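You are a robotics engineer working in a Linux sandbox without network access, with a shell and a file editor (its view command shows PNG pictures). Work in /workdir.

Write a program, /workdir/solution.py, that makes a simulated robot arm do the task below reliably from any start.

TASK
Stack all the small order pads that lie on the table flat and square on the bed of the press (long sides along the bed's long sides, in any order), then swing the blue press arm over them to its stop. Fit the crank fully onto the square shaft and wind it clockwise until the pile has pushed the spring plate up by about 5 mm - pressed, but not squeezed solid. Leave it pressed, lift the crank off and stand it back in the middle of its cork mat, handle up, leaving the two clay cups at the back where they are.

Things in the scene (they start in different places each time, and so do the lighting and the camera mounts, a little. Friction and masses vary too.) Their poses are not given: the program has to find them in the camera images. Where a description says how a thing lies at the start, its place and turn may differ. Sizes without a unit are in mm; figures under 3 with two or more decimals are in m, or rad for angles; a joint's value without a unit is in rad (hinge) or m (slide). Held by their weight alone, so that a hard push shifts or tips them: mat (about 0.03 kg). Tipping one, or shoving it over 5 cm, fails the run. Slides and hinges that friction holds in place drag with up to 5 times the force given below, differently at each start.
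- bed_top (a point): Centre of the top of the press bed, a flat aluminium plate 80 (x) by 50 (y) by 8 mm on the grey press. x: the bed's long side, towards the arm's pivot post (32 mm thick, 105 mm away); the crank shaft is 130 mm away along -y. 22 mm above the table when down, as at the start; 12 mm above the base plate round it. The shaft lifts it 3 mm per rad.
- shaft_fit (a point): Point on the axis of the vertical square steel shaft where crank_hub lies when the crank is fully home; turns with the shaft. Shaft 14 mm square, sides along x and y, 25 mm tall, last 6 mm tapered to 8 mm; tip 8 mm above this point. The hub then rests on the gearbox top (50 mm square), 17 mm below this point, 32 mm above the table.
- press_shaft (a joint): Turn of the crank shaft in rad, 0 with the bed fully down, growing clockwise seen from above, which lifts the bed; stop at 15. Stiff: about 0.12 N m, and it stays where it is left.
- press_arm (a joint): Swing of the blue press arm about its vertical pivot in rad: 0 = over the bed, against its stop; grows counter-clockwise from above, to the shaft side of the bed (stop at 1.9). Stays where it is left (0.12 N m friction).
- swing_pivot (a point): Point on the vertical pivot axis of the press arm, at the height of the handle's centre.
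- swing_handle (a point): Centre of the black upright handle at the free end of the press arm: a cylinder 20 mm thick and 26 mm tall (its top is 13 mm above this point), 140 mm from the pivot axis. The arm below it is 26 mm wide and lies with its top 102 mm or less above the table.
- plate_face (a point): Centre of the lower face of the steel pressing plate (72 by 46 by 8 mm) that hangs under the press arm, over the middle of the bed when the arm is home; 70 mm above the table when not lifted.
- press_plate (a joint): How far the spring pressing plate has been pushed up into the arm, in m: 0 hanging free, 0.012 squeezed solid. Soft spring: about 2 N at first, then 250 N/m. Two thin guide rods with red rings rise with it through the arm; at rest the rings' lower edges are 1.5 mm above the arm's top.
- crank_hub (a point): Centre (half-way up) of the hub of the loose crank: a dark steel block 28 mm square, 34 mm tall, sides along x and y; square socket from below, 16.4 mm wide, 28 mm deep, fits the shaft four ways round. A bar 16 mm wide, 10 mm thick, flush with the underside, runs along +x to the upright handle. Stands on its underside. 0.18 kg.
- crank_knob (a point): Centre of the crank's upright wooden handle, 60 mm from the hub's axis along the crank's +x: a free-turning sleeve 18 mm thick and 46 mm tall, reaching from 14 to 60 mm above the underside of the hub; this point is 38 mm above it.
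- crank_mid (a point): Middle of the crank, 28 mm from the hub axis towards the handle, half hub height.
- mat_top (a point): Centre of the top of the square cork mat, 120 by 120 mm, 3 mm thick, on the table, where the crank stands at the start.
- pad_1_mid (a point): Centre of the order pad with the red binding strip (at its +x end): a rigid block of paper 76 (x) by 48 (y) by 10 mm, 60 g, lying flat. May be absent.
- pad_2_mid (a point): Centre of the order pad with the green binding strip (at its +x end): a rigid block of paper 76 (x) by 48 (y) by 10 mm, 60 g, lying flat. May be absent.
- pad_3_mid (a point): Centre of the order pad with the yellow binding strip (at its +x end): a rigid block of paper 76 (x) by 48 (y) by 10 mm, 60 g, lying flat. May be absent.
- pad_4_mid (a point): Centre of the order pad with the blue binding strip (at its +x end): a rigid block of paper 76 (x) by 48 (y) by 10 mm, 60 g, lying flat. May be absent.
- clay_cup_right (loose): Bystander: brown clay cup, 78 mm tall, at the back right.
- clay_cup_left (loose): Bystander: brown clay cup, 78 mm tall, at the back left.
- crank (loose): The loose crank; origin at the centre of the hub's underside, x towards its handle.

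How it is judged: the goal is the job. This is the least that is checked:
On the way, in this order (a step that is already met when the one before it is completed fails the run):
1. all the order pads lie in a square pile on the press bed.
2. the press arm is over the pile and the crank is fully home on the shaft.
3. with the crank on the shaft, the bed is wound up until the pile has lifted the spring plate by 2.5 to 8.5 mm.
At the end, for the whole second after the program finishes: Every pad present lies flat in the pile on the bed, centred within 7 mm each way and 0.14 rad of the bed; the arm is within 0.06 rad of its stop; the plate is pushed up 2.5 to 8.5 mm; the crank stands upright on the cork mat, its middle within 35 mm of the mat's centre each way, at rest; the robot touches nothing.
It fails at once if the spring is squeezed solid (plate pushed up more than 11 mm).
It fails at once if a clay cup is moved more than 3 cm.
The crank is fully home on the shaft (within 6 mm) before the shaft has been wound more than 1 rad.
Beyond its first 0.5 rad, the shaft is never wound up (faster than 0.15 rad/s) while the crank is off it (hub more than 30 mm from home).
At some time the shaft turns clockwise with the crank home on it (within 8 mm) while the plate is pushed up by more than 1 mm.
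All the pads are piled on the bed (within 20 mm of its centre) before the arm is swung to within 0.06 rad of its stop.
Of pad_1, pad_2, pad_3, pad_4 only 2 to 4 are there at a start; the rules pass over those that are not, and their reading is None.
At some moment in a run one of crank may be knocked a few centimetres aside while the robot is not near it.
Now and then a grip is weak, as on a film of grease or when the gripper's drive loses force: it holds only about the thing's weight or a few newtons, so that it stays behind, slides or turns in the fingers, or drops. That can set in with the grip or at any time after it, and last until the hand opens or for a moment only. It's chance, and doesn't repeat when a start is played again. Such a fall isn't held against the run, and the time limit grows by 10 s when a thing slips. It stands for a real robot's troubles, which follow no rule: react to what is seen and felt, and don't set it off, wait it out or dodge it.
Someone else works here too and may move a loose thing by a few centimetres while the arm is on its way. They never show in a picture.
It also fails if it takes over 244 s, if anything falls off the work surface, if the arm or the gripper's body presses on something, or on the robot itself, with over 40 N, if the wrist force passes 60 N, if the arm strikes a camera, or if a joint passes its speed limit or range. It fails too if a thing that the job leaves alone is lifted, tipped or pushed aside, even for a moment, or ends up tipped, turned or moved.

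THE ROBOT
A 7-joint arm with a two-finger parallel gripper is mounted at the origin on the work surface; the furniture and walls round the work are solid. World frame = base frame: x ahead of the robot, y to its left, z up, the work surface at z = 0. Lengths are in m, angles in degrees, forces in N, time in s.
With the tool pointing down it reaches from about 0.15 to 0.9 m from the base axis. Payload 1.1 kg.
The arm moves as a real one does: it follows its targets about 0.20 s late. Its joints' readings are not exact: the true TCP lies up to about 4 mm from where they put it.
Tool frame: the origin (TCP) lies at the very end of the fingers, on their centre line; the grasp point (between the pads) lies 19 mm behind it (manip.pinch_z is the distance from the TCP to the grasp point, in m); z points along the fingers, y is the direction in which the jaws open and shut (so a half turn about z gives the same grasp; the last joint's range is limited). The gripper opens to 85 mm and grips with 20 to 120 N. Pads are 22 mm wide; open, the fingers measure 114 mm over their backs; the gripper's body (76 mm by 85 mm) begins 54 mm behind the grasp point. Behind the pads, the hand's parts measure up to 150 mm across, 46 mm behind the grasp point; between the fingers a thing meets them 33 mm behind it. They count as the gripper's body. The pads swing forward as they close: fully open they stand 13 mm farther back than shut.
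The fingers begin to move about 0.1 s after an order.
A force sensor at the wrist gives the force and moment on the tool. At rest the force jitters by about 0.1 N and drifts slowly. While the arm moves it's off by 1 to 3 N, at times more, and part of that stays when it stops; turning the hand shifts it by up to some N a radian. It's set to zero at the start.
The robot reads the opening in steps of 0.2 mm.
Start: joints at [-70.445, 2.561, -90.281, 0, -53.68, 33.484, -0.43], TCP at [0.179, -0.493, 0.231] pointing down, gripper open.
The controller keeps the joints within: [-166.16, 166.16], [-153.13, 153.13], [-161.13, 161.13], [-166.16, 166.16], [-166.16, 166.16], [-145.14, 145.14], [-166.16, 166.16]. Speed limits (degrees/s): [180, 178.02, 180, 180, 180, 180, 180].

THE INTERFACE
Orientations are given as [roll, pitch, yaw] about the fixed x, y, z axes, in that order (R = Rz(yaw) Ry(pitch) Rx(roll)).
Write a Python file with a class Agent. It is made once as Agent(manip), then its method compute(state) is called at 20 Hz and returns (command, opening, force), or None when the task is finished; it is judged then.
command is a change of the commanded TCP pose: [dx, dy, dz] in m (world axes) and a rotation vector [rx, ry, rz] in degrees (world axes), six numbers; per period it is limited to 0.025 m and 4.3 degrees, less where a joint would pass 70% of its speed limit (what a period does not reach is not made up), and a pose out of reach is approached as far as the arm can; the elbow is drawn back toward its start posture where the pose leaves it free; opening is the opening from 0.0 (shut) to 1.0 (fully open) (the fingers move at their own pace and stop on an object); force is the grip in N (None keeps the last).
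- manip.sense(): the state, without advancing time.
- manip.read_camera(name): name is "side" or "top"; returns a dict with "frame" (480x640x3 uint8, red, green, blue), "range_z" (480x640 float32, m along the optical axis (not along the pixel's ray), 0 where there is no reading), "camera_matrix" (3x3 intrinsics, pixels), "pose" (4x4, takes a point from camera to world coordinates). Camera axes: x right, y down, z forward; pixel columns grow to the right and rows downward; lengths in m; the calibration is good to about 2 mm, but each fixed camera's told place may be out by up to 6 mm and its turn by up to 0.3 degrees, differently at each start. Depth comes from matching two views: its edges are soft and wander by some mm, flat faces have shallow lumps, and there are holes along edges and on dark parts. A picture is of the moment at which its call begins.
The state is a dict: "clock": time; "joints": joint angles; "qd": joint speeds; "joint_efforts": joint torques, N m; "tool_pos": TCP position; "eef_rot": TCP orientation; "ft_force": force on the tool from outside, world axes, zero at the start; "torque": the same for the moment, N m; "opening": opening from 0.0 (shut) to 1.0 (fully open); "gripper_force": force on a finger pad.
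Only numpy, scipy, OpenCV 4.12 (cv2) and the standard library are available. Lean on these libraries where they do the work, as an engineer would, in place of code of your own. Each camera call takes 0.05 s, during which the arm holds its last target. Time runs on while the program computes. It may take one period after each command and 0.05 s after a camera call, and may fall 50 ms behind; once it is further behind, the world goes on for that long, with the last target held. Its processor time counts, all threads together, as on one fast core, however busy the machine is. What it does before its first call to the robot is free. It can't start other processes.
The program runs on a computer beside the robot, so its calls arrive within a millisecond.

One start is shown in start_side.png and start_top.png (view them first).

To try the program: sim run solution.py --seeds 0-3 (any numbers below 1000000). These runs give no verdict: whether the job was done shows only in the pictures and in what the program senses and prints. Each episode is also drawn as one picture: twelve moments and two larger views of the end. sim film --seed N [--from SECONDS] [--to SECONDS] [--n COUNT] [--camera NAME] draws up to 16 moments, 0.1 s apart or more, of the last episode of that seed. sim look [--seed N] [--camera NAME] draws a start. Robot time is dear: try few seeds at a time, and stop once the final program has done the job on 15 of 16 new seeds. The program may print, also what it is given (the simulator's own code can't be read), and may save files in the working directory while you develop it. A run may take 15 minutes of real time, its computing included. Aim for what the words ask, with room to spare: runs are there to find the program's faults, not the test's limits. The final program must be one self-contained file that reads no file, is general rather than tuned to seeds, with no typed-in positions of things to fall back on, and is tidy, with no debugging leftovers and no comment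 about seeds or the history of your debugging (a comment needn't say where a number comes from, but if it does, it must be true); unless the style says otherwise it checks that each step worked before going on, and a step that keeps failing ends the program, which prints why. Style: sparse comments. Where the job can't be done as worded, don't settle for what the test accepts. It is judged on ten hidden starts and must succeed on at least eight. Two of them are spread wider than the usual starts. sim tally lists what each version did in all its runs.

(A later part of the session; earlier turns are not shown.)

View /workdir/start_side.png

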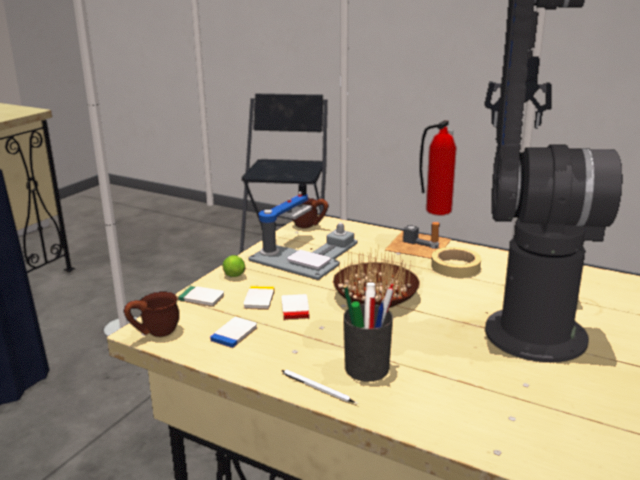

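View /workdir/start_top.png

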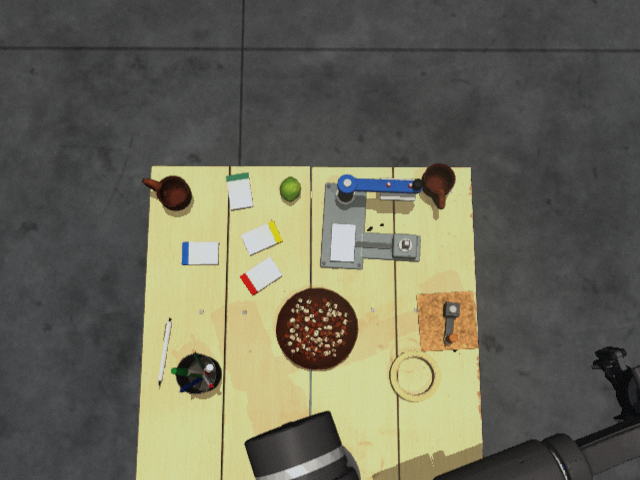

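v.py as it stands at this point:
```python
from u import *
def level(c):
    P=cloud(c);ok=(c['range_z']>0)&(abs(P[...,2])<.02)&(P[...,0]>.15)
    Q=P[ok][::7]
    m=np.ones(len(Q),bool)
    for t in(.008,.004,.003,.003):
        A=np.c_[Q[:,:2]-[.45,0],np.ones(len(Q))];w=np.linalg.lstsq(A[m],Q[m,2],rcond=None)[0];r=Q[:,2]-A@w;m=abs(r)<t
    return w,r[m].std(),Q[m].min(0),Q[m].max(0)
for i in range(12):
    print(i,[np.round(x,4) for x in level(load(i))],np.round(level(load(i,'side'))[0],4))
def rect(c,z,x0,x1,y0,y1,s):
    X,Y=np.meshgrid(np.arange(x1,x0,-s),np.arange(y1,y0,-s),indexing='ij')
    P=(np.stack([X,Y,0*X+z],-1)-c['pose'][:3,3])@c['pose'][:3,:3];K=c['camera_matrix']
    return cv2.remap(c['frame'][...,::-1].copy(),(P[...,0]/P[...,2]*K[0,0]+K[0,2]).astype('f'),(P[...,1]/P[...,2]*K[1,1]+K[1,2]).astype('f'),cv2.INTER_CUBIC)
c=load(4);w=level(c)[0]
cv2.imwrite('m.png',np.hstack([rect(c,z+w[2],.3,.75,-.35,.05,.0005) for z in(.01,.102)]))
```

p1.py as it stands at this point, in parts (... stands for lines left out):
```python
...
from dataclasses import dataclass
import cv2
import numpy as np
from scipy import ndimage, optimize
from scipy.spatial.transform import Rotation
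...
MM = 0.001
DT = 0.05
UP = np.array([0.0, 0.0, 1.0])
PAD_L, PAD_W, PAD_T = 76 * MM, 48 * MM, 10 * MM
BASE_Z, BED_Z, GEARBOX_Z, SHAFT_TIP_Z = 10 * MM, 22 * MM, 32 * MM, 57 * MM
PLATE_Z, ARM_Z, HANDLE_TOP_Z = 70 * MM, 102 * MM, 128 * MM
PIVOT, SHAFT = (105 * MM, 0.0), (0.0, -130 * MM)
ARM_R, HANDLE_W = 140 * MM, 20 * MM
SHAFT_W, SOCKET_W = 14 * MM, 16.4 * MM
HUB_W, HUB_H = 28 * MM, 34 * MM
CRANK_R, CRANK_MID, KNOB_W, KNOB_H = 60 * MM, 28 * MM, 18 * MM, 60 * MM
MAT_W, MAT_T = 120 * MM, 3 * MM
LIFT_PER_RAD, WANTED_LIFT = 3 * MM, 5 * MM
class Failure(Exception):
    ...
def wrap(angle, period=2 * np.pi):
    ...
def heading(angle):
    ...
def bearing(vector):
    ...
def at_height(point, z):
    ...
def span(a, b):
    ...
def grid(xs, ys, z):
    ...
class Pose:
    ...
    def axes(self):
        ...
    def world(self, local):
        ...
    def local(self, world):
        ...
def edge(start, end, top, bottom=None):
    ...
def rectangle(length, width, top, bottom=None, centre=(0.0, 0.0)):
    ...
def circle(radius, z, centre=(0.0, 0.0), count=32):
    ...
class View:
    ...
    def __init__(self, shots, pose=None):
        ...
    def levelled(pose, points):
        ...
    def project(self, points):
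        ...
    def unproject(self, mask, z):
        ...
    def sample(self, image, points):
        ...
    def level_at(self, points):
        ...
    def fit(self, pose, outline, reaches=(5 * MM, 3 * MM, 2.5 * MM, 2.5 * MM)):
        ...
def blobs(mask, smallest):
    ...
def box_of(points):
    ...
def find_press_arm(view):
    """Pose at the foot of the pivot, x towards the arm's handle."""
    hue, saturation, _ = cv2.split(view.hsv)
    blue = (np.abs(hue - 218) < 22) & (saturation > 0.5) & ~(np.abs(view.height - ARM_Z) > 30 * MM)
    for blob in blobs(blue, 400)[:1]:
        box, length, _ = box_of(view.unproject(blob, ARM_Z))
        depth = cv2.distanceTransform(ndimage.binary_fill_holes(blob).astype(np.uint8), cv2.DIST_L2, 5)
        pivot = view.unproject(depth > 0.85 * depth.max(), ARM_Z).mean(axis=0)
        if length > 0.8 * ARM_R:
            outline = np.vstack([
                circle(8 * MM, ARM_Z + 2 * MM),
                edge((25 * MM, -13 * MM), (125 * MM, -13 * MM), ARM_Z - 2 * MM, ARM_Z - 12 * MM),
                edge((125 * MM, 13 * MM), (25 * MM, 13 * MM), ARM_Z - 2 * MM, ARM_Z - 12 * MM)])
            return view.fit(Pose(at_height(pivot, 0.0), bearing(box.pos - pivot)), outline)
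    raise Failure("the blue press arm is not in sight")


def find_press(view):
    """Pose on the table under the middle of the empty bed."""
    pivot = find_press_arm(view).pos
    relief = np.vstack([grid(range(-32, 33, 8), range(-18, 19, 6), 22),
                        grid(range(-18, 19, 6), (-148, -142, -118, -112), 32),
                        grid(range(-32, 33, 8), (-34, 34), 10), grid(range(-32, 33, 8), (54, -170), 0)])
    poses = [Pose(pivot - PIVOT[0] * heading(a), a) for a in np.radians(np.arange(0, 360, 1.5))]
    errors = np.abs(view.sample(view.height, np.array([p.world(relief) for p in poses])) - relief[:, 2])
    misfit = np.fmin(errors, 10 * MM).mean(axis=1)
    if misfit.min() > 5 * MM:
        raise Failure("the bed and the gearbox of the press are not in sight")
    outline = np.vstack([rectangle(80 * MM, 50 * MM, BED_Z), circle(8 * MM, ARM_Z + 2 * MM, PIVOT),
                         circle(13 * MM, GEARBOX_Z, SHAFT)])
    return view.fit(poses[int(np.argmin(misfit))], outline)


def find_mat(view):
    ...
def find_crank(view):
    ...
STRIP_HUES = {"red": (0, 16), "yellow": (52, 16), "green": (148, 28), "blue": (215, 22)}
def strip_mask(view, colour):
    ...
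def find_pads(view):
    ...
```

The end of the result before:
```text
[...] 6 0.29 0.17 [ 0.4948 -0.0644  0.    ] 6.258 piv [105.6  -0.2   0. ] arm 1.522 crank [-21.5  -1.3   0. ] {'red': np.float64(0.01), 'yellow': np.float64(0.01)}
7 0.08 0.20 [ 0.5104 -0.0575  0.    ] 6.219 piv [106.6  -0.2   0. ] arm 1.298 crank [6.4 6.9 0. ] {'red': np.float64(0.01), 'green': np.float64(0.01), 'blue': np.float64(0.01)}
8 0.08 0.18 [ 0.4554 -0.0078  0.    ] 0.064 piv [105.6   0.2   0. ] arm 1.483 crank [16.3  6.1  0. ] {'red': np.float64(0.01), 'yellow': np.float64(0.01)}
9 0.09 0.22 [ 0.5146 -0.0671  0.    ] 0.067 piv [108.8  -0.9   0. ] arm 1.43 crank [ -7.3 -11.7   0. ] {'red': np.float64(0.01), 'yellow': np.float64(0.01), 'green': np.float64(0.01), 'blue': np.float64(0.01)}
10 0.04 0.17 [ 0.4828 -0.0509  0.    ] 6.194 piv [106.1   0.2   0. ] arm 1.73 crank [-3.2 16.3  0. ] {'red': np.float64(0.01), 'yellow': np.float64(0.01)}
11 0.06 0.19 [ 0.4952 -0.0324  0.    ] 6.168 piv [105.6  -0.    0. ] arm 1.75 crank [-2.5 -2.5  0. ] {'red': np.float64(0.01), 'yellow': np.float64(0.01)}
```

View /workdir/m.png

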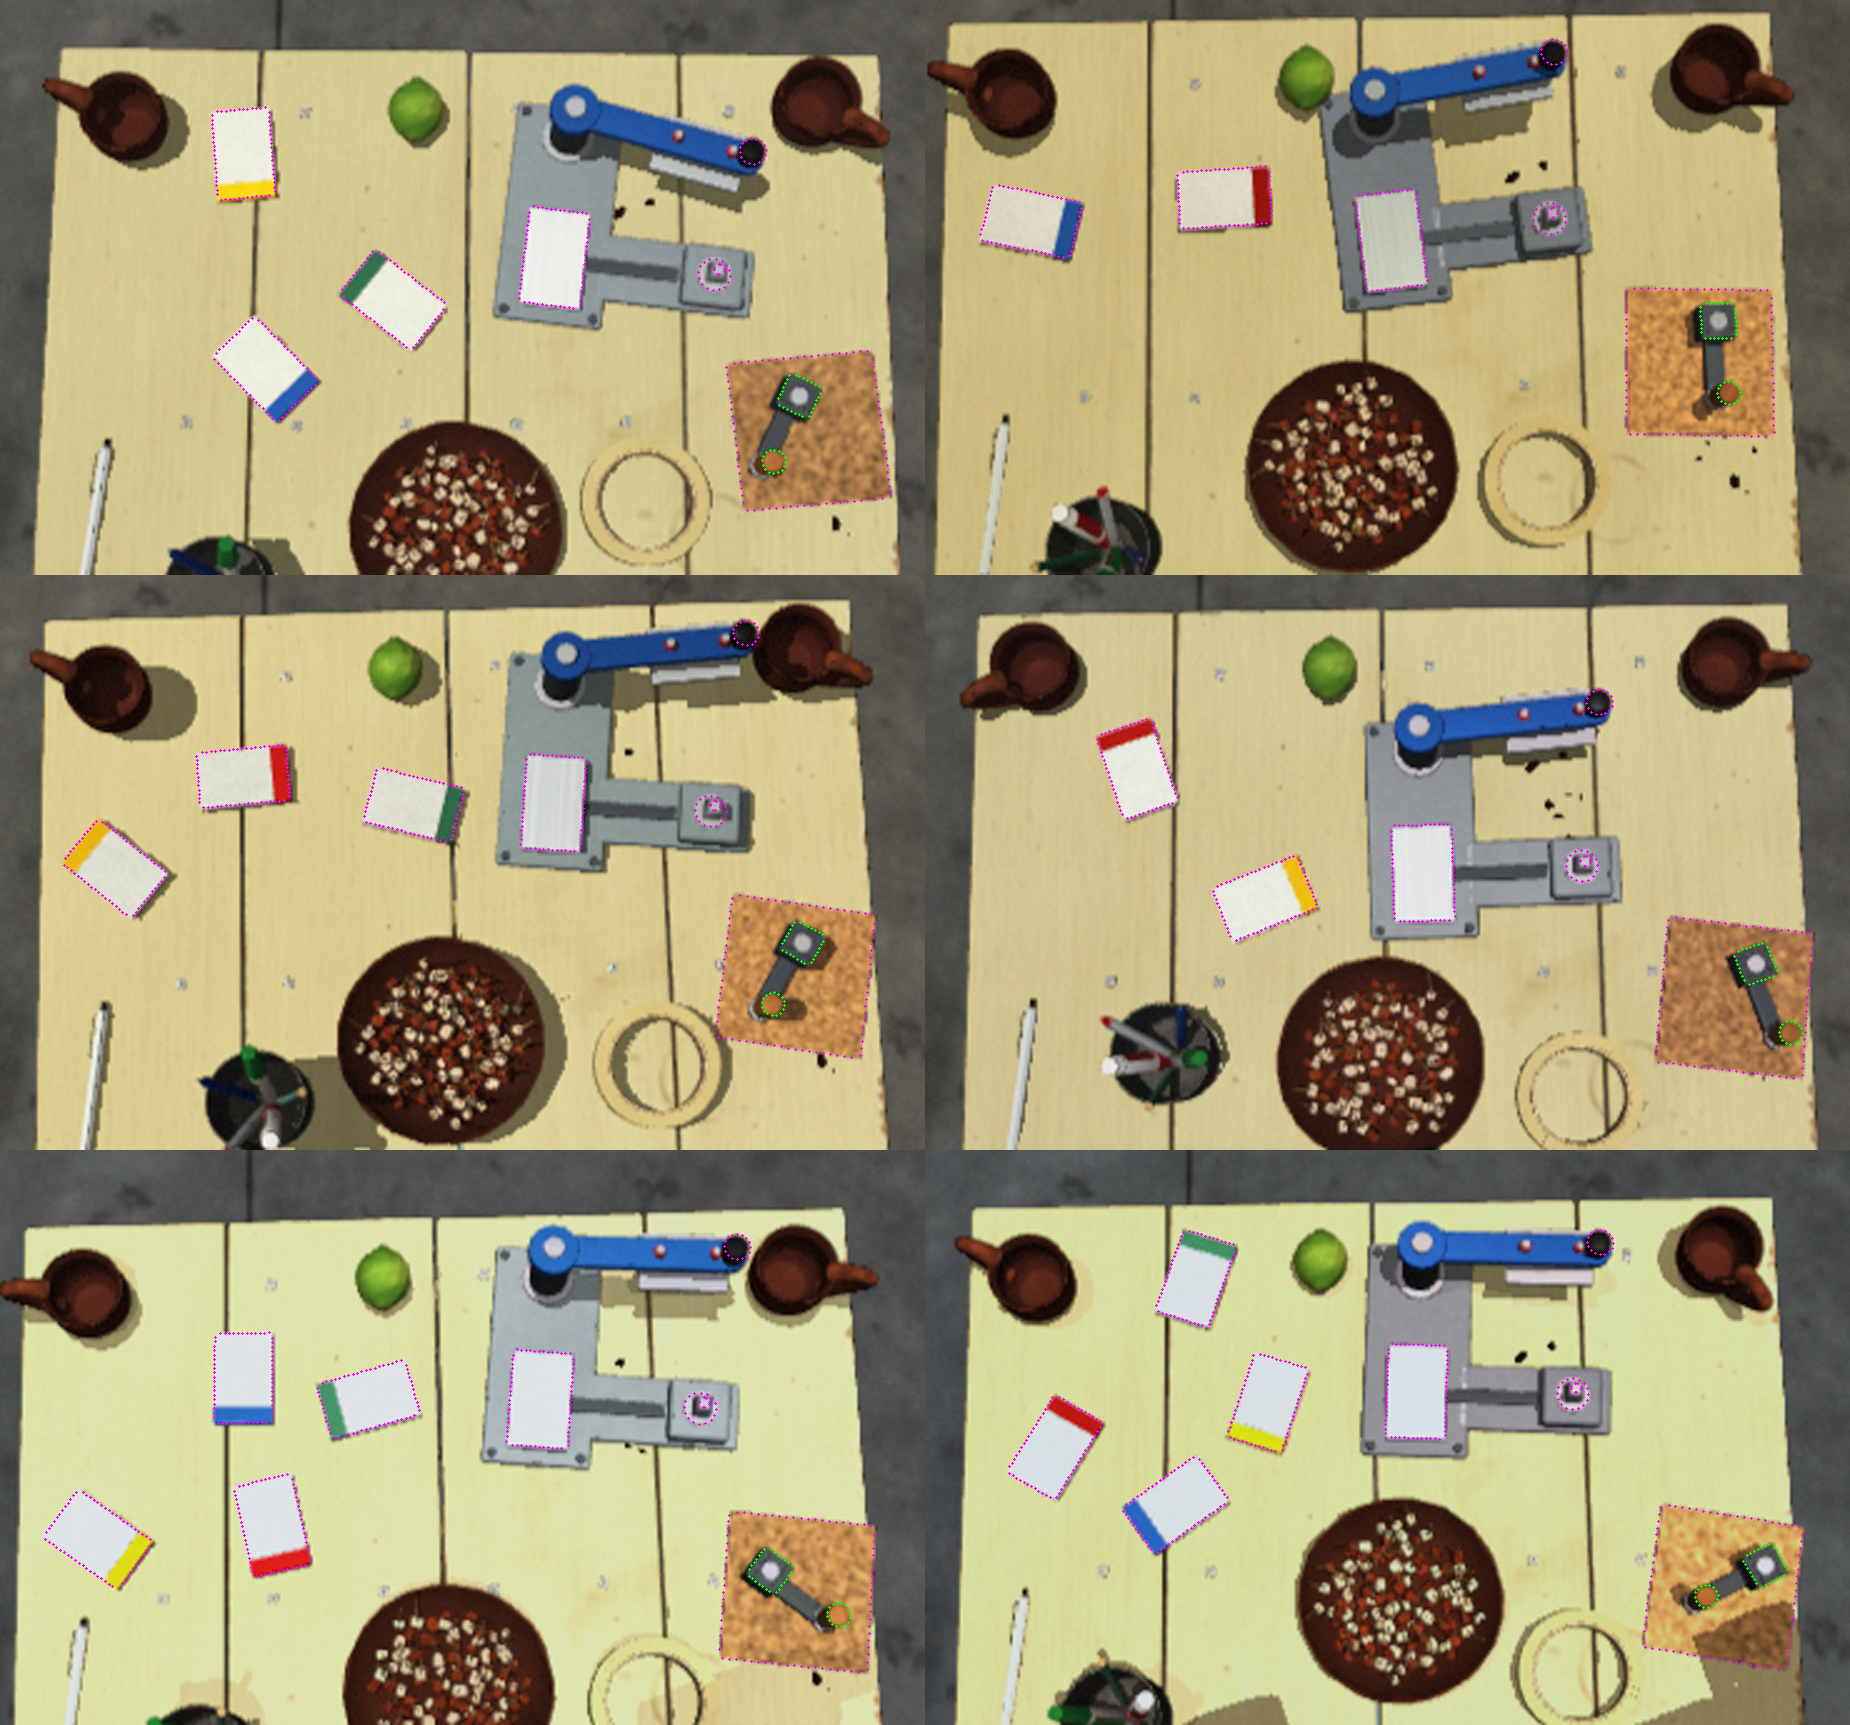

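```bash
cd /workdir; sed -i 's/ARM_Z + 2 \* MM/CAP_Z/; s/^PLATE_Z, ARM_Z, HANDLE_TOP_Z = .*/PLATE_Z, ARM_Z, CAP_Z, HANDLE_TOP_Z = 70 * MM, 102 * MM, 107 * MM, 128 * MM/' p1.py
cat > e1.py <<'E'
import pickle
class Agent:
    def __init__(s,m):
        s.m=m;s.job=s.run();s.log=[];s.o=1.;s.f=20;s.shots={}
    def compute(s,st):
        s.s=st
        try: return next(s.job)
        except StopIteration:
            pickle.dump((s.log,s.shots),open('/workdir/e1.pk','wb'));return None
    def step(s,p,yaw,tag=''):
        d=np.r_[p-s.p,0,0,np.degrees(yaw-s.yaw)];s.p=p.copy();s.yaw=yaw
        s.log.append((tag,s.p.copy(),s.yaw,s.o,s.s))
        yield d,s.o,s.f
    def move(s,p,yaw,T,tag=''):
        p0,y0=s.p.copy(),s.yaw;n=int(T/DT)
        for i in range(1,n+1):
            t=i/n;k=t*t*(3-2*t);yield from s.step(p0+(np.array(p)-p0)*k,y0+(yaw-y0)*k,tag)
    def wait(s,T,tag=''): yield from s.move(s.p,s.yaw,T,tag)
    def snap(s,n): s.shots[n]=[s.m.read_camera(c) for c in('top','side')]
    def run(s):
        s.p=s.s['tool_pos'].copy();s.yaw=np.radians(s.s['eef_rot'][2])
        v=View([s.m.read_camera('top') for _ in range(2)]);pr=find_press(v);sh=pr.world([*SHAFT,0]);print(sh,pr.yaw)
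        y=wrap(pr.yaw)
        yield from s.move([.4,-.25,.23],y,1.5,'a');yield from s.move(sh+[0,0,.1],y,1.2,'a');yield from s.wait(1,'a')
        s.o=.6;yield from s.move(sh+[0,0,.038],y,1,'b');yield from s.wait(.6,'b');s.snap('shaft')
        f0=s.s['ft_force'].copy()
        while s.o>.1 and np.linalg.norm(s.s['ft_force']-f0)<3:
            s.o-=.015;yield from s.wait(.051,'close')
        yield from s.wait(.8,'hold')
        s.o=.6;yield from s.wait(.7,'open')
        f0=s.s['ft_force'].copy()
        while np.linalg.norm(s.s['ft_force']-f0)<3:
            yield from s.step(s.p+heading(y+np.pi/2)*.0005,y,'side')
        yield from s.wait(.8,'hold')
        yield from s.move(sh+[0,0,.038],y,.5,'b')
        yield from s.move(sh+[0,0,.1],y,.7,'b');s.o=0
        yield from s.move(pr.pos+[0,0,.1],y,1,'b');yield from s.move(pr.pos+[0,0,.032],y,1,'b');yield from s.wait(.5,'b')
        f0=s.s['ft_force'].copy()
        while np.linalg.norm(s.s['ft_force']-f0)<3:
            yield from s.step(s.p-UP*.0005,y,'down')
        yield from s.wait(.8,'hold')
        yield from s.move(pr.pos+[0,0,.2],y,1,'c');s.o=1
        yield from s.move([.25,0,.25],0,1.5,'c');yield from s.wait(.6,'c');s.snap('back')
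        yield from s.move([.33,.5,.25],.55,2.5,'d');yield from s.wait(.6,'d');s.snap('o1')
        s.o=.72;yield from s.wait(.6,'d');s.snap('o2')
        yield from s.move([.33,.5,.25],.55+np.pi/2,1.7,'d');yield from s.wait(.6,'d');s.snap('o3')
        s.o=0;yield from s.wait(1.2,'shut');s.snap('o4')
E
cat p1.py e1.py > x.py; sim run x.py --seeds 0
cat > v.py <<'E'
import pickle,numpy as np,cv2
np.set_printoptions(precision=1,suppress=True,linewidth=200)
log,sh=pickle.load(open('e1.pk','rb'))
for i,(tag,p,y,o,s) in enumerate(log):
    last=i+12>=len(log) or log[i+5][0]!=tag
    if (tag in('close','side','down') and last) or (tag in ('hold','shut','open') and (i%2 or log[i-6][0]!=tag)) or (tag in 'abcd' and i%8==0):
        print(tag,'%.2f'%s['clock'],p*1e3,(s['tool_pos']-p)*1e3,s['eef_rot'],'o %.1f %.1f'%(o*85,s['opening']*85),s['ft_force'],s['torque']*1e3,'%.1f'%s['gripper_force'],s['joints'].round() if tag in 'abcd' else '')
cv2.imwrite('m.png',np.vstack([np.hstack([sh[k][j]['frame'][...,::-1] for k,j in r]) for r in ([('shaft',0),('shaft',1),('back',0)],[('o1',1),('o2',1),('o3',1)])]))
E
python3 v.py
```

View /workdir/m.png

```text
seed 0: ran (28.76 s, 0.16 s of it while the program computed)
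  peaks (forces smoothed over 0.04 s; joint_speed as a share of its limit): {'wrist_N': 22.46, 'joint_speed': 0.41}
  printed:
    [ 0.46305091 -0.1844015   0.        ] 6.163364512249183
seed 0 drawn, picture: /workdir/pics/film_13_0.png
1 run
a 0.00 [ 180.  -492.2  230.6] [-0.7 -0.8  0. ] [-180.     0.1  -70. ] o 85.0 85.0 [0. 0. 0.] [-4.2 -2.7 -6.3] 0.0 [-70.   3. -90.   0. -54.  33.  -0.]
a 0.66 [ 227.  -440.5  230.5] [-34.4 -38.9   0.3] [-180.     0.1  -66.2] o 85.0 85.0 [-0.9 -0.1  0.1] [-24.2  42.5  -5.3] 0.0 [-69.   2. -91.  -0. -54.  33.  -2.]
a 1.06 [ 311.6 -347.4  230.2] [-51.5 -58.8   1.2] [-180.     0.   -47.2] o 85.0 85.0 [-0.7  0.6 -0.1] [-6.5 23.6 -6.5] 0.0 [-58.  -3. -96.   0. -56.  32. -11.]
a 1.46 [ 383.7 -268.   230. ] [-39.4 -45.3   1.2] [180.   -0.  -23.1] o 85.0 85.0 [-0.4 -0.2 -0.8] [-0.2  0.7  9.8] 0.0 [-43.  -6. -98.   0. -56.  31. -20.]
a 1.86 [ 402.9 -246.9  223.9] [-9.6 -6.5  6.4] [-180.     0.1   -8.2] o 85.0 85.0 [-0.  -0.5 -0.2] [33.1 -0.5  0.2] 0.0 [-33.  -5. -98.   0. -56.  31. -25.]
a 2.26 [ 429.5 -219.3  169.2] [-16.6 -19.8  38.8] [179.9  -0.2  -6.9] o 85.0 85.0 [-0.3 -0.   0.9] [-17.3  43.7   2.2] 0.0 [-31.  -3. -99.   0. -55.  30. -24.]
a 2.66 [ 458.  -189.7  110.4] [-15.6 -16.9  33.2] [-180.     0.1   -6.8] o 85.0 85.0 [-0.4 -0.1 -0. ] [-7.9 31.3 -9.5] 0.0 [ -25.    1. -102.    0.  -51.   26.  -19.]
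a 3.06 [ 463.1 -184.4  100. ] [-1.5 -1.4  2.9] [-180.     0.1   -6.8] o 85.0 85.0 [-0.4 -0.1 -0. ] [10.2  6.6 13.6] 0.0 [ -22.    5. -104.    0.  -49.   23.  -16.]
a 3.46 [ 463.1 -184.4  100. ] [ 0.2 -0.6  1.1] [180.   -0.   -6.9] o 85.0 85.0 [-0.8 -0.1  0.2] [-3.3 15.4  2.3] 0.0 [ -22.    5. -104.    0.  -48.   23.  -15.]
a 3.86 [ 463.1 -184.4  100. ] [ 0.1 -0.4  0.7] [-180.     0.    -6.9] o 85.0 85.0 [-0.8 -0.3  0.2] [-8.5 16.7 -9.4] 0.0 [ -22.    5. -104.    0.  -48.   23.  -15.]
b 4.26 [ 463.1 -184.4   78.2] [ 0.4 -0.4 17.4] [180.   -0.   -6.9] o 51.0 52.0 [-0.3 -0.7  0.4] [-15.7   9.1  -0.7] 0.0 [ -22.    5. -104.    0.  -48.   22.  -15.]
b 4.66 [ 463.1 -184.4   44.4] [-0.  -0.3 19.6] [-180.     0.    -6.9] o 51.0 51.1 [-0.3 -0.6  0. ] [-17.6  21.9  19.5] 0.0 [ -22.    8. -106.    0.  -46.   20.  -15.]
b 5.06 [ 463.1 -184.4   38. ] [-0.2 -0.2  2. ] [-180.     0.1   -6.9] o 51.0 51.1 [-0.6 -0.3 -0.4] [-2.4 22.5  5.3] 0.0 [ -22.   10. -107.    0.  -45.   19.  -15.]
close 6.91 [ 463.1 -184.4   38. ] [ 0.2 -0.3  0.6] [-180.    -0.    -6.9] o 15.3 19.1 [-0.8 -0.   0. ] [ -3.8  18.  -11.5] 0.0 
close 6.96 [ 463.1 -184.4   38. ] [ 0.2 -0.4  0.7] [180.   -0.   -6.9] o 14.0 18.0 [-0.7 -0.1 -0. ] [-20.2  14.    2.4] 0.0 
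close 7.01 [ 463.1 -184.4   38. ] [ 0.3 -0.4  0.7] [-180.    -0.    -6.9] o 12.7 16.6 [-0.6 -0.3  0.2] [ 2.9 22.2 17.1] 0.0 
close 7.06 [ 463.1 -184.4   38. ] [ 0.2 -0.4  0.7] [180.   -0.   -6.9] o 11.5 15.3 [-0.5 -0.1  0. ] [-9.9 12.5  9.4] 0.0 
close 7.11 [ 463.1 -184.4   38. ] [ 0.2 -0.9  0.7] [179.9  -0.   -6.8] o 10.2 14.2 [-1.1 -1.3 -0.3] [-223.3   92.9   15.7] 0.5 
hold 7.16 [ 463.1 -184.4   38. ] [ 0.2 -0.9  0.8] [179.9  -0.   -6.8] o 10.2 13.5 [-1.7 -0.9  3.8] [-180.5  255.9   44.3] 20.5 
hold 7.21 [ 463.1 -184.4   38. ] [ 0.2 -0.9  0.7] [179.9  -0.   -6.8] o 10.2 13.5 [-1.8 -1.1  4. ] [-173.4  215.6   45.1] 20.5 
hold 7.26 [ 463.1 -184.4   38. ] [ 0.2 -0.9  0.7] [179.9  -0.   -6.8] o 10.2 13.5 [-1.8 -1.1  3.9] [-179.2  224.3   66.3] 20.5 
hold 7.31 [ 463.1 -184.4   38. ] [ 0.2 -0.9  0.7] [179.9  -0.   -6.8] o 10.2 13.5 [-1.5 -1.   3.8] [-180.2  222.9   50.6] 20.5 
hold 7.36 [ 463.1 -184.4   38. ] [ 0.2 -0.9  0.8] [179.9  -0.   -6.8] o 10.2 13.5 [-1.6 -1.1  3.8] [-174.   229.9   56.5] 20.5 
hold 7.41 [ 463.1 -184.4   38. ] [ 0.2 -1.   0.7] [179.9  -0.   -6.8] o 10.2 13.5 [-1.9 -1.2  4. ] [-188.3  237.2   68.2] 20.5 
hold 7.51 [ 463.1 -184.4   38. ] [ 0.2 -0.9  0.7] [179.9  -0.   -6.8] o 10.2 13.5 [-1.8 -0.9  3.8] [-180.   224.8   36. ] 20.5 
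hold 7.61 [ 463.1 -184.4   38. ] [ 0.2 -1.   0.8] [179.9  -0.   -6.8] o 10.2 13.5 [-1.6 -1.   3.9] [-178.7  214.9   52. ] 20.5 
hold 7.71 [ 463.1 -184.4   38. ] [ 0.2 -0.9  0.7] [179.9  -0.   -6.8] o 10.2 13.5 [-1.8 -1.1  4. ] [-187.2  223.9   61.4] 20.5 
hold 7.81 [ 463.1 -184.4   38. ] [ 0.2 -0.9  0.7] [179.9  -0.   -6.8] o 10.2 13.5 [-1.6 -1.2  3.8] [-183.1  220.2   65.3] 20.5 
hold 7.91 [ 463.1 -184.4   38. ] [ 0.2 -0.9  0.7] [179.9  -0.   -6.8] o 10.2 13.5 [-1.7 -1.2  3.8] [-172.3  223.3   63.1] 20.5 
open 7.96 [ 463.1 -184.4   38. ] [ 0.2 -0.9  0.8] [179.9  -0.   -6.8] o 51.0 13.5 [-1.7 -1.1  4. ] [-177.9  225.9   58.1] 20.5 
open 8.01 [ 463.1 -184.4   38. ] [ 0.2 -0.9  0.7] [179.9  -0.   -6.8] o 51.0 13.5 [-1.7 -1.1  4. ] [-178.6  228.6   65.5] 20.5 
open 8.06 [ 463.1 -184.4   38. ] [ 0.2 -0.9  0.7] [179.9  -0.   -6.8] o 51.0 13.5 [-1.6 -1.1  3.8] [-183.3  240.    65.9] 20.5 
open 8.11 [ 463.1 -184.4   38. ] [ 0.  -0.8  0.6] [179.9   0.   -6.8] o 51.0 19.3 [-0.3 -0.4  0.4] [-24.    3.1 -15. ] 0.0 
open 8.16 [ 463.1 -184.4   38. ] [-0.2 -0.8  0.5] [179.9   0.   -6.8] o 51.0 26.5 [-0.7 -0.1  0.2] [-2.3  7.9  5.5] 0.0 
open 8.21 [ 463.1 -184.4   38. ] [-0.2 -0.7  0.4] [179.9   0.   -6.8] o 51.0 34.2 [-0.7  0.   0.4] [-6.1 27.9 11.7] 0.0 
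open 8.31 [ 463.1 -184.4   38. ] [-0.3 -0.7  0.4] [179.9   0.   -6.8] o 51.0 48.8 [-0.7 -0.2  0.3] [-18.7  21.    1.8] 0.0 
open 8.41 [ 463.1 -184.4   38. ] [-0.3 -0.7  0.4] [179.9   0.   -6.8] o 51.0 51.1 [-0.7 -0.2  0.1] [10.  28.  -3.5] 0.0 
open 8.51 [ 463.1 -184.4   38. ] [-0.3 -0.7  0.4] [179.9   0.   -6.8] o 51.0 51.1 [-0.6 -0.  -0. ] [-2.5 19.6 13.1] 0.0 
side 10.41 [ 465.3 -166.    38. ] [-0.2 -2.7  0.7] [180.    0.   -6.9] o 51.0 51.1 [-0.9 -0.2  0.1] [-14.8   5.9  15.7] 0.0 
side 10.46 [ 465.3 -165.5   38. ] [-0.2 -2.8  0.6] [180.    0.   -6.9] o 51.0 51.1 [-0.6 -0.3 -0. ] [-5.1 11.7  7.1] 0.0 
side 10.51 [ 465.4 -165.    38. ] [-0.2 -2.8  0.7] [180.    0.   -6.9] o 51.0 51.1 [-0.5 -0.3  0.1] [-12.6  12.5  -7.1] 0.0 
side 10.56 [ 465.4 -164.5   38. ] [-0.2 -2.8  0.7] [180.    0.   -6.9] o 51.0 51.1 [-0.7 -0.2  0.2] [-20.7  23.9  16. ] 0.0 
side 10.61 [ 465.5 -164.    38. ] [-0.3 -2.8  0.6] [180.    0.   -6.9] o 51.0 51.1 [-1.2 -2.4  0. ] [-392.9  110.1   30.9] 1.1 
hold 10.66 [ 465.5 -164.    38. ] [-0.1 -2.6  0.7] [180.   -0.   -6.9] o 51.0 51.1 [-2.7 -8.3 -0.2] [-1451.    468.1     5.6] 4.0 
hold 10.71 [ 465.5 -164.    38. ] [-0.1 -2.5  0.7] [180.   -0.   -6.9] o 51.0 51.1 [ -3.4 -10.1  -0.9] [-1781.    524.5    21.8] 5.0 
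hold 10.76 [ 465.5 -164.    38. ] [-0.  -2.6  0.7] [179.9  -0.   -6.9] o 51.0 51.1 [ -3.4 -11.1  -1. ] [-1922.8   526.6    40.1] 5.4 
hold 10.81 [ 465.5 -164.    38. ] [-0.1 -2.5  0.7] [179.9  -0.   -6.9] o 51.0 51.1 [ -3.3 -11.5  -1.3] [-2025.7   519.     39.2] 5.7 
hold 10.86 [ 465.5 -164.    38. ] [-0.1 -2.6  0.7] [179.9  -0.1  -6.9] o 51.0 51.1 [ -3.2 -11.9  -1.5] [-2095.4   492.6    35.7] 5.9 
hold 10.91 [ 465.5 -164.    38. ] [-0.1 -2.5  0.7] [179.9  -0.1  -6.9] o 51.0 51.1 [ -3.  -12.   -1.6] [-2139.4   506.8    40.8] 6.0 
hold 11.01 [ 465.5 -164.    38. ] [-0.1 -2.5  0.7] [179.9  -0.1  -6.9] o 51.0 51.1 [ -3.2 -12.2  -1.7] [-2165.7   503.     50.7] 6.1 
hold 11.11 [ 465.5 -164.    38. ] [-0.1 -2.5  0.7] [179.9  -0.1  -6.9] o 51.0 51.1 [ -3.4 -12.2  -1.7] [-2161.2   493.6    39.8] 6.1 
hold 11.21 [ 465.5 -164.    38. ] [-0.1 -2.5  0.6] [179.9  -0.1  -6.9] o 51.0 51.1 [ -3.2 -12.2  -1.8] [-2163.3   503.4    39.5] 6.1 
hold 11.31 [ 465.5 -164.    38. ] [-0.1 -2.5  0.6] [179.9  -0.   -6.9] o 51.0 51.1 [ -3.3 -12.2  -1.9] [-2154.3   483.3    50.7] 6.1 
hold 11.41 [ 465.5 -164.    38. ] [-0.1 -2.5  0.7] [179.9  -0.1  -6.9] o 51.0 51.1 [ -3.1 -12.5  -1.7] [-2180.5   486.2    28.3] 6.1 
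b 11.56 [ 465.  -168.4   38. ] [0.4 1.9 0.7] [179.9  -0.1  -6.9] o 51.0 51.1 [ -3.2 -12.4  -1.6] [-2168.6   505.5    48.9] 6.1 [ -20.    9. -107.   -0.  -45.   18.  -13.]
b 11.96 [ 463.1 -184.4   39. ] [ 0.1  8.5 -0.1] [-180.    -0.1   -6.8] o 51.0 51.1 [-0.1 -0.3 -0.2] [ -6.3  30.8 -21.4] 0.0 [ -21.    9. -107.    0.  -45.   18.  -15.]
b 12.36 [ 463.1 -184.4   86. ] [ -0.9   0.6 -33.5] [-179.9    0.3   -6.9] o 51.0 51.1 [-0.2  0.4 -1.2] [-10.4  16.7  12.1] 0.0 [ -22.    9. -106.    0.  -46.   20.  -15.]
b 12.76 [ 464.7 -171.   100. ] [ -0.5 -13.8  -2. ] [180.   -0.2  -6.9] o 0.0 45.2 [-0.7 -0.3  0.5] [-9.9  2.8  3.4] 0.0 [ -22.    5. -104.    0.  -48.   23.  -15.]
b 13.16 [ 473.1 -100.8  100. ] [ -4.9 -45.1   1.7] [-179.9    0.1   -6.9] o 0.0 0.0 [-0.3 -0.6  0.4] [-11.6  21.5  -4.8] 0.0 [ -18.    4. -105.    0.  -49.   23.  -11.]
b 13.56 [478.6 -55.3 100. ] [ -2.1 -20.5   1.8] [-180.     0.1   -6.8] o 0.0 0.0 [-0.9  0.1 -0.1] [ 9.1 22.3 20.7] 0.0 [ -10.    3. -106.    0.  -49.   22.   -3.]
b 13.96 [478.6 -55.3  76.1] [-0.3 -0.8 21.2] [-180.    -0.1   -6.9] o 0.0 0.0 [-1.6 -0.3  1.2] [-9.2 15.   7.6] 0.0 [  -7.    3. -106.    0.  -49.   22.   -0.]
b 14.36 [478.6 -55.3  39.1] [-0.2 -0.2 21.6] [-180.     0.1   -6.9] o 0.0 0.0 [-0.7 -0.4 -0.1] [-17.9  25.4   9.5] 0.0 [  -7.    6. -108.    0.  -47.   19.   -0.]
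b 14.76 [478.6 -55.3  32. ] [-0.3 -0.3  2.2] [-180.     0.1   -6.9] o 0.0 0.0 [-0.6 -0.2 -0.1] [ 3.1 19.8 17. ] 0.0 [  -7.    8. -109.    0.  -45.   18.   -0.]
down 15.86 [478.6 -55.3  24. ] [ 0.1 -0.3  3.1] [-180.     0.    -6.9] o 0.0 0.0 [-0.6 -0.1 -0.1] [-6.4 26.7 -5.9] 0.0 
down 15.91 [478.6 -55.3  23.5] [ 0.1 -0.3  3.1] [-180.     0.    -6.9] o 0.0 0.0 [-0.6  0.3 -0.1] [-2.  22.9  6.8] 0.0 
down 15.96 [478.6 -55.3  23. ] [ 0.1 -0.3  3. ] [-180.     0.    -6.9] o 0.0 0.0 [-0.6 -0.   0. ] [-13.   14.2   0.6] 0.0 
down 16.01 [478.6 -55.3  22.5] [ 0.1 -0.3  3.1] [-180.     0.    -6.9] o 0.0 0.0 [-0.7  0.   0.3] [-27.5   9.2   5.5] 0.0 
down 16.06 [478.6 -55.3  22. ] [ 0.1 -0.3  3.1] [-180.     0.    -6.9] o 0.0 0.0 [-0.3 -0.3  0.1] [-6.4 38.   3.5] 0.0 
hold 16.11 [478.6 -55.3  22. ] [ 0.1 -0.3  2.8] [-180.     0.    -6.9] o 0.0 0.0 [-2.9  0.1 14.1] [ 22.2 416.2   9.7] 7.4 
hold 16.16 [478.6 -55.3  22. ] [ 0.1 -0.3  2.8] [180.    0.   -6.9] o 0.0 0.0 [-3.3  1.  14.9] [193.1 584.1   0.2] 7.3 
hold 16.21 [478.6 -55.3  22. ] [ 0.1 -0.3  2.8] [180.    0.   -6.9] o 0.0 0.0 [-4.1  0.8 17.3] [175.7 690.2  18.7] 8.7 
hold 16.26 [478.6 -55.3  22. ] [ 0.1 -0.3  2.7] [180.    0.   -6.9] o 0.0 0.0 [-4.6  1.2 21.4] [209.8 829.5  -1.6] 10.6 
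hold 16.31 [478.6 -55.3  22. ] [ 0.1 -0.3  2.8] [180.    0.   -6.9] o 0.0 0.0 [-4.8  0.7 21.8] [208.5 830.4  11.9] 10.8 
hold 16.36 [478.6 -55.3  22. ] [ 0.1 -0.3  2.7] [180.    0.   -6.9] o 0.0 0.0 [-5.1  1.2 22.2] [225.2 934.2  18.1] 11.0 
hold 16.41 [478.6 -55.3  22. ] [ 0.1 -0.3  2.7] [180.    0.   -6.9] o 0.0 0.0 [-5.3  1.1 22.1] [236.3 927.8  25.7] 11.0 
hold 16.51 [478.6 -55.3  22. ] [ 0.1 -0.3  2.7] [180.    0.   -6.9] o 0.0 0.0 [-5.4  1.1 22. ] [215.  906.1  22.9] 11.0 
hold 16.61 [478.6 -55.3  22. ] [ 0.1 -0.3  2.8] [180.    0.   -6.9] o 0.0 0.0 [-5.1  1.2 21.8] [219.2 947.7   1.4] 11.0 
hold 16.71 [478.6 -55.3  22. ] [ 0.1 -0.4  2.7] [180.    0.   -6.9] o 0.0 0.0 [-5.   1.2 22.2] [213.6 918.1   4.7] 11.0 
hold 16.81 [478.6 -55.3  22. ] [ 0.1 -0.4  2.8] [180.    0.   -6.9] o 0.0 0.0 [-5.5  1.4 22. ] [240.4 938.7  18. ] 11.0 
c 17.16 [478.6 -55.3  60.4] [  0.2  -0.4 -35.3] [180.   -0.   -6.9] o 0.0 0.0 [-1.   0.1 -0.4] [-6.2 39.7 18. ] 0.0 [  -7.    9. -110.   -0.  -44.   17.   -0.]
c 17.56 [478.6 -55.3 161.6] [  1.   -0.5 -60.7] [180.   -0.1  -6.9] o 0.0 0.0 [-1.   0.9 -1.6] [-2.4 17.2 -3.5] 0.0 [  -7.    3. -106.   -0.  -49.   22.   -0.]
c 17.96 [475.7 -54.6 200.6] [  4.4  -1.2 -12.2] [180.   -0.2  -6.9] o 85.0 0.0 [-1.1  0.8  1.2] [-11.4  27.3   6.3] 0.0 [  -7.   -2. -100.   -0.  -53.   29.   -0.]
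c 18.36 [419.3 -41.  213. ] [39.9 -9.9 -6.9] [180.    0.1  -6.3] o 85.0 50.4 [-0.1 -0.3  1. ] [-13.8  13.1  22.1] 0.0 [  -7.   -5. -101.   -0.  -55.   29.   -1.]
c 18.76 [330.5 -19.5 232.4] [ 53.9 -13.3  -9.6] [-180.     0.2   -4.1] o 85.0 85.0 [-0.4 -0.3  0.8] [-12.1   0.2  24.5] 0.0 [  -5.  -16. -108.   -0.  -60.   29.   -1.]
c 19.16 [261.1  -2.7 247.6] [38.9 -9.4 -5.8] [180.   -0.2  -1.4] o 85.0 85.0 [-1.7 -0.5  0.5] [-18.   44.9  -9.5] 0.0 [  -3.  -30. -114.   -0.  -67.   29.   -2.]
c 19.56 [250.   0. 250.] [ 3.6 -1.   1.1] [180.   -0.2  -0. ] o 85.0 85.0 [-0.6 -0.4  0.1] [-20.6  41.2   1.9] 0.0 [  -1.  -37. -116.   -0.  -71.   30.   -1.]
d 19.96 [250.1   0.6 250. ] [-0.  -1.   0.5] [-180.     0.1   -0. ] o 85.0 85.0 [-0.5 -0.2  0.2] [-10.3  -5.7  11.6] 0.0 [  -1.  -38. -117.   -0.  -71.   30.   -1.]
d 20.46 [256.8  42.8 250. ] [ -7.4 -31.7   0.2] [180.    0.2   0.7] o 85.0 85.0 [-0.9 -0.6  0.1] [-54.4  17.7   5.5] 0.0 [   2.  -38. -117.   -0.  -71.   30.    1.]
d 20.86 [271.5 134.1 250. ] [-13.  -60.7  -1. ] [179.9   0.4   4.7] o 85.0 85.0 [-0.5 -1.1  0.2] [-39.8  15.   10.3] 0.0 [  15.  -34. -115.   -0.  -70.   30.   10.]
d 21.26 [290. 250. 250.] [-13.4 -74.5  -0.5] [179.9   0.2  11.3] o 85.0 85.0 [ 0.6 -0.9  0.4] [-25.8  21.1   8. ] 0.0 [  32.  -25. -110.   -0.  -66.   30.   20.]
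d 21.66 [308.5 365.9 250. ] [-13.  -72.7  -0.1] [179.9   0.2  18.8] o 85.0 85.0 [-1.1  0.4 -0.5] [-5.3 29.5  6.5] 0.0 [  44.  -13. -101.   -0.  -60.   31.   25.]
d 22.06 [323.2 457.2 250. ] [-10.6 -55.4  -0.1] [179.9   0.2  25.5] o 85.0 85.0 [-0.7 -0.6  0.3] [-13.1  12.4   1. ] 0.0 [ 52.   0. -90.  -0. -56.  34.  26.]
d 22.46 [329.9 499.4 250. ] [ -5.6 -22.9  -0.4] [179.9   0.2  30.2] o 85.0 85.0 [-1.1  0.3 -0.2] [ -3.1  12.1 -11.8] 0.0 [ 55.   9. -81.  -0. -53.  37.  25.]
d 22.86 [330. 500. 250.] [-0.3 -1.5  0.6] [180.    0.   31.5] o 85.0 85.0 [-0.4 -0.3 -0.1] [-45.    9.4  -6.5] 0.0 [ 56.  12. -78.  -0. -52.  38.  25.]
d 23.36 [330. 500. 250.] [ 0.1 -0.4  0.7] [180.    0.   31.5] o 61.2 79.4 [-0.7 -0.7  0.1] [-46.6  21.6  11.2] 0.0 [ 56.  12. -78.  -0. -51.  38.  25.]
d 23.76 [330. 500. 250.] [ 0.2 -0.3  0.7] [180.   -0.   31.5] o 61.2 61.2 [-0.6 -0.7 -0. ] [-24.   14.3  14.4] 0.0 [ 56.  12. -78.  -0. -51.  38.  25.]
d 24.26 [330. 500. 250.] [ 0.2 -0.2  0.8] [-180.   -0.   36.] o 61.2 61.2 [-0.2 -0.8 -0.1] [-28.1  26.   19.8] 0.0 [ 56.  12. -78.  -0. -51.  39.  20.]
d 24.66 [330. 500. 250.] [ 0.3 -0.2  0.8] [-180.    -0.    58.1] o 61.2 61.2 [-0.9 -0.2  0.2] [-38.7  20.7  -1.6] 0.0 [ 56.  12. -78.   0. -51.  39.  -2.]
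d 25.06 [330. 500. 250.] [ 0.3 -0.1  0.9] [180.   -0.   88.6] o 61.2 61.2 [-0.  -1.1 -0.2] [-46.9   8.   26.2] 0.0 [ 56.  12. -78.  -0. -51.  39. -32.]
d 25.46 [330. 500. 250.] [ 0.4 -0.   0.9] [180.   -0.  113.7] o 61.2 61.2 [-0.7 -0.9 -0.3] [-40.5 -12.9   8.5] 0.0 [ 56.  12. -78.  -0. -51.  39. -57.]
d 25.86 [330. 500. 250.] [0.4 0.1 0.9] [180.   -0.  121.3] o 61.2 61.2 [-0.3 -1.   0.1] [-41.4  18.4  -1.7] 0.0 [ 56.  12. -78.  -0. -51.  39. -65.]
shut 26.11 [330. 500. 250.] [0.4 0.  0.9] [180.   -0.  121.5] o 0.0 61.2 [-0.  -1.3  0.3] [-52.    2.8  27.1] 0.0 
shut 26.26 [330. 500. 250.] [0.3 0.1 0.9] [180.   -0.  121.5] o 0.0 61.2 [-0.1 -1.2  0.1] [-57.9   3.2  10.1] 0.0 
shut 26.31 [330. 500. 250.] [0.3 0.2 0.9] [180.   -0.  121.5] o 0.0 61.2 [-0.1 -1.4 -0.1] [-63.4 -11.9   6.8] 0.0 
shut 26.36 [330. 500. 250.] [0.3 0.2 0.9] [180.   -0.  121.5] o 0.0 55.3 [-0.2 -1.3 -0. ] [-38.    6.6  20.7] 0.0 
shut 26.41 [330. 500. 250.] [0.3 0.2 0.9] [180.   -0.  121.5] o 0.0 48.1 [-0.2 -1.3 -0.2] [-35.9  15.5  10.7] 0.0 
shut 26.46 [330. 500. 250.] [0.3 0.2 1. ] [180.   -0.  121.5] o 0.0 40.7 [-0.3 -1.1  0.1] [-53.   20.7  20.3] 0.0 
shut 26.51 [330. 500. 250.] [0.3 0.2 0.9] [180.   -0.  121.5] o 0.0 33.1 [-0.1 -1.3 -0. ] [-42.6   8.5  14.8] 0.0 
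shut 26.61 [330. 500. 250.] [0.3 0.2 1. ] [180.   -0.  121.5] o 0.0 18.2 [ 0.  -1.4  0.1] [-46.8  15.   15.9] 0.0 
shut 26.71 [330. 500. 250.] [0.2 0.2 0.9] [180.   -0.  121.5] o 0.0 3.1 [-0.1 -1.3 -0.2] [-50.6 -10.4  -4. ] 0.0 
shut 26.81 [330. 500. 250.] [ 0.1 -0.   0.6] [180.    0.  121.5] o 0.0 0.0 [-0.3 -1.5 -0. ] [-45.2  11.8  22.8] 0.0 
shut 26.91 [330. 500. 250.] [ 0.1 -0.2  0.3] [-180.     0.   121.5] o 0.0 0.0 [-0.2 -1.1 -0.2] [-37.   -4.9  17.8] 0.0 
shut 27.01 [330. 500. 250.] [ 0.1 -0.3  0.2] [-180.     0.   121.5] o 0.0 0.0 [-0.  -1.4  0.1] [-39.8  -2.5  10. ] 0.0 
shut 27.11 [330. 500. 250.] [ 0.  -0.3  0.2] [-180.     0.   121.5] o 0.0 0.0 [-0.1 -1.2  0. ] [-42.7  -2.1   9.4] 0.0 
shut 27.21 [330. 500. 250.] [-0.1 -0.3  0.2] [-180.     0.   121.5] o 0.0 0.0 [-0.4 -1.2 -0.1] [-27.6  14.4  15.9] 0.0 
shut 27.31 [330. 500. 250.] [ 0.  -0.3  0.2] [-180.     0.   121.5] o 0.0 0.0 [-0.2 -1.3 -0. ] [-44.1   2.3  11.7] 0.0
```

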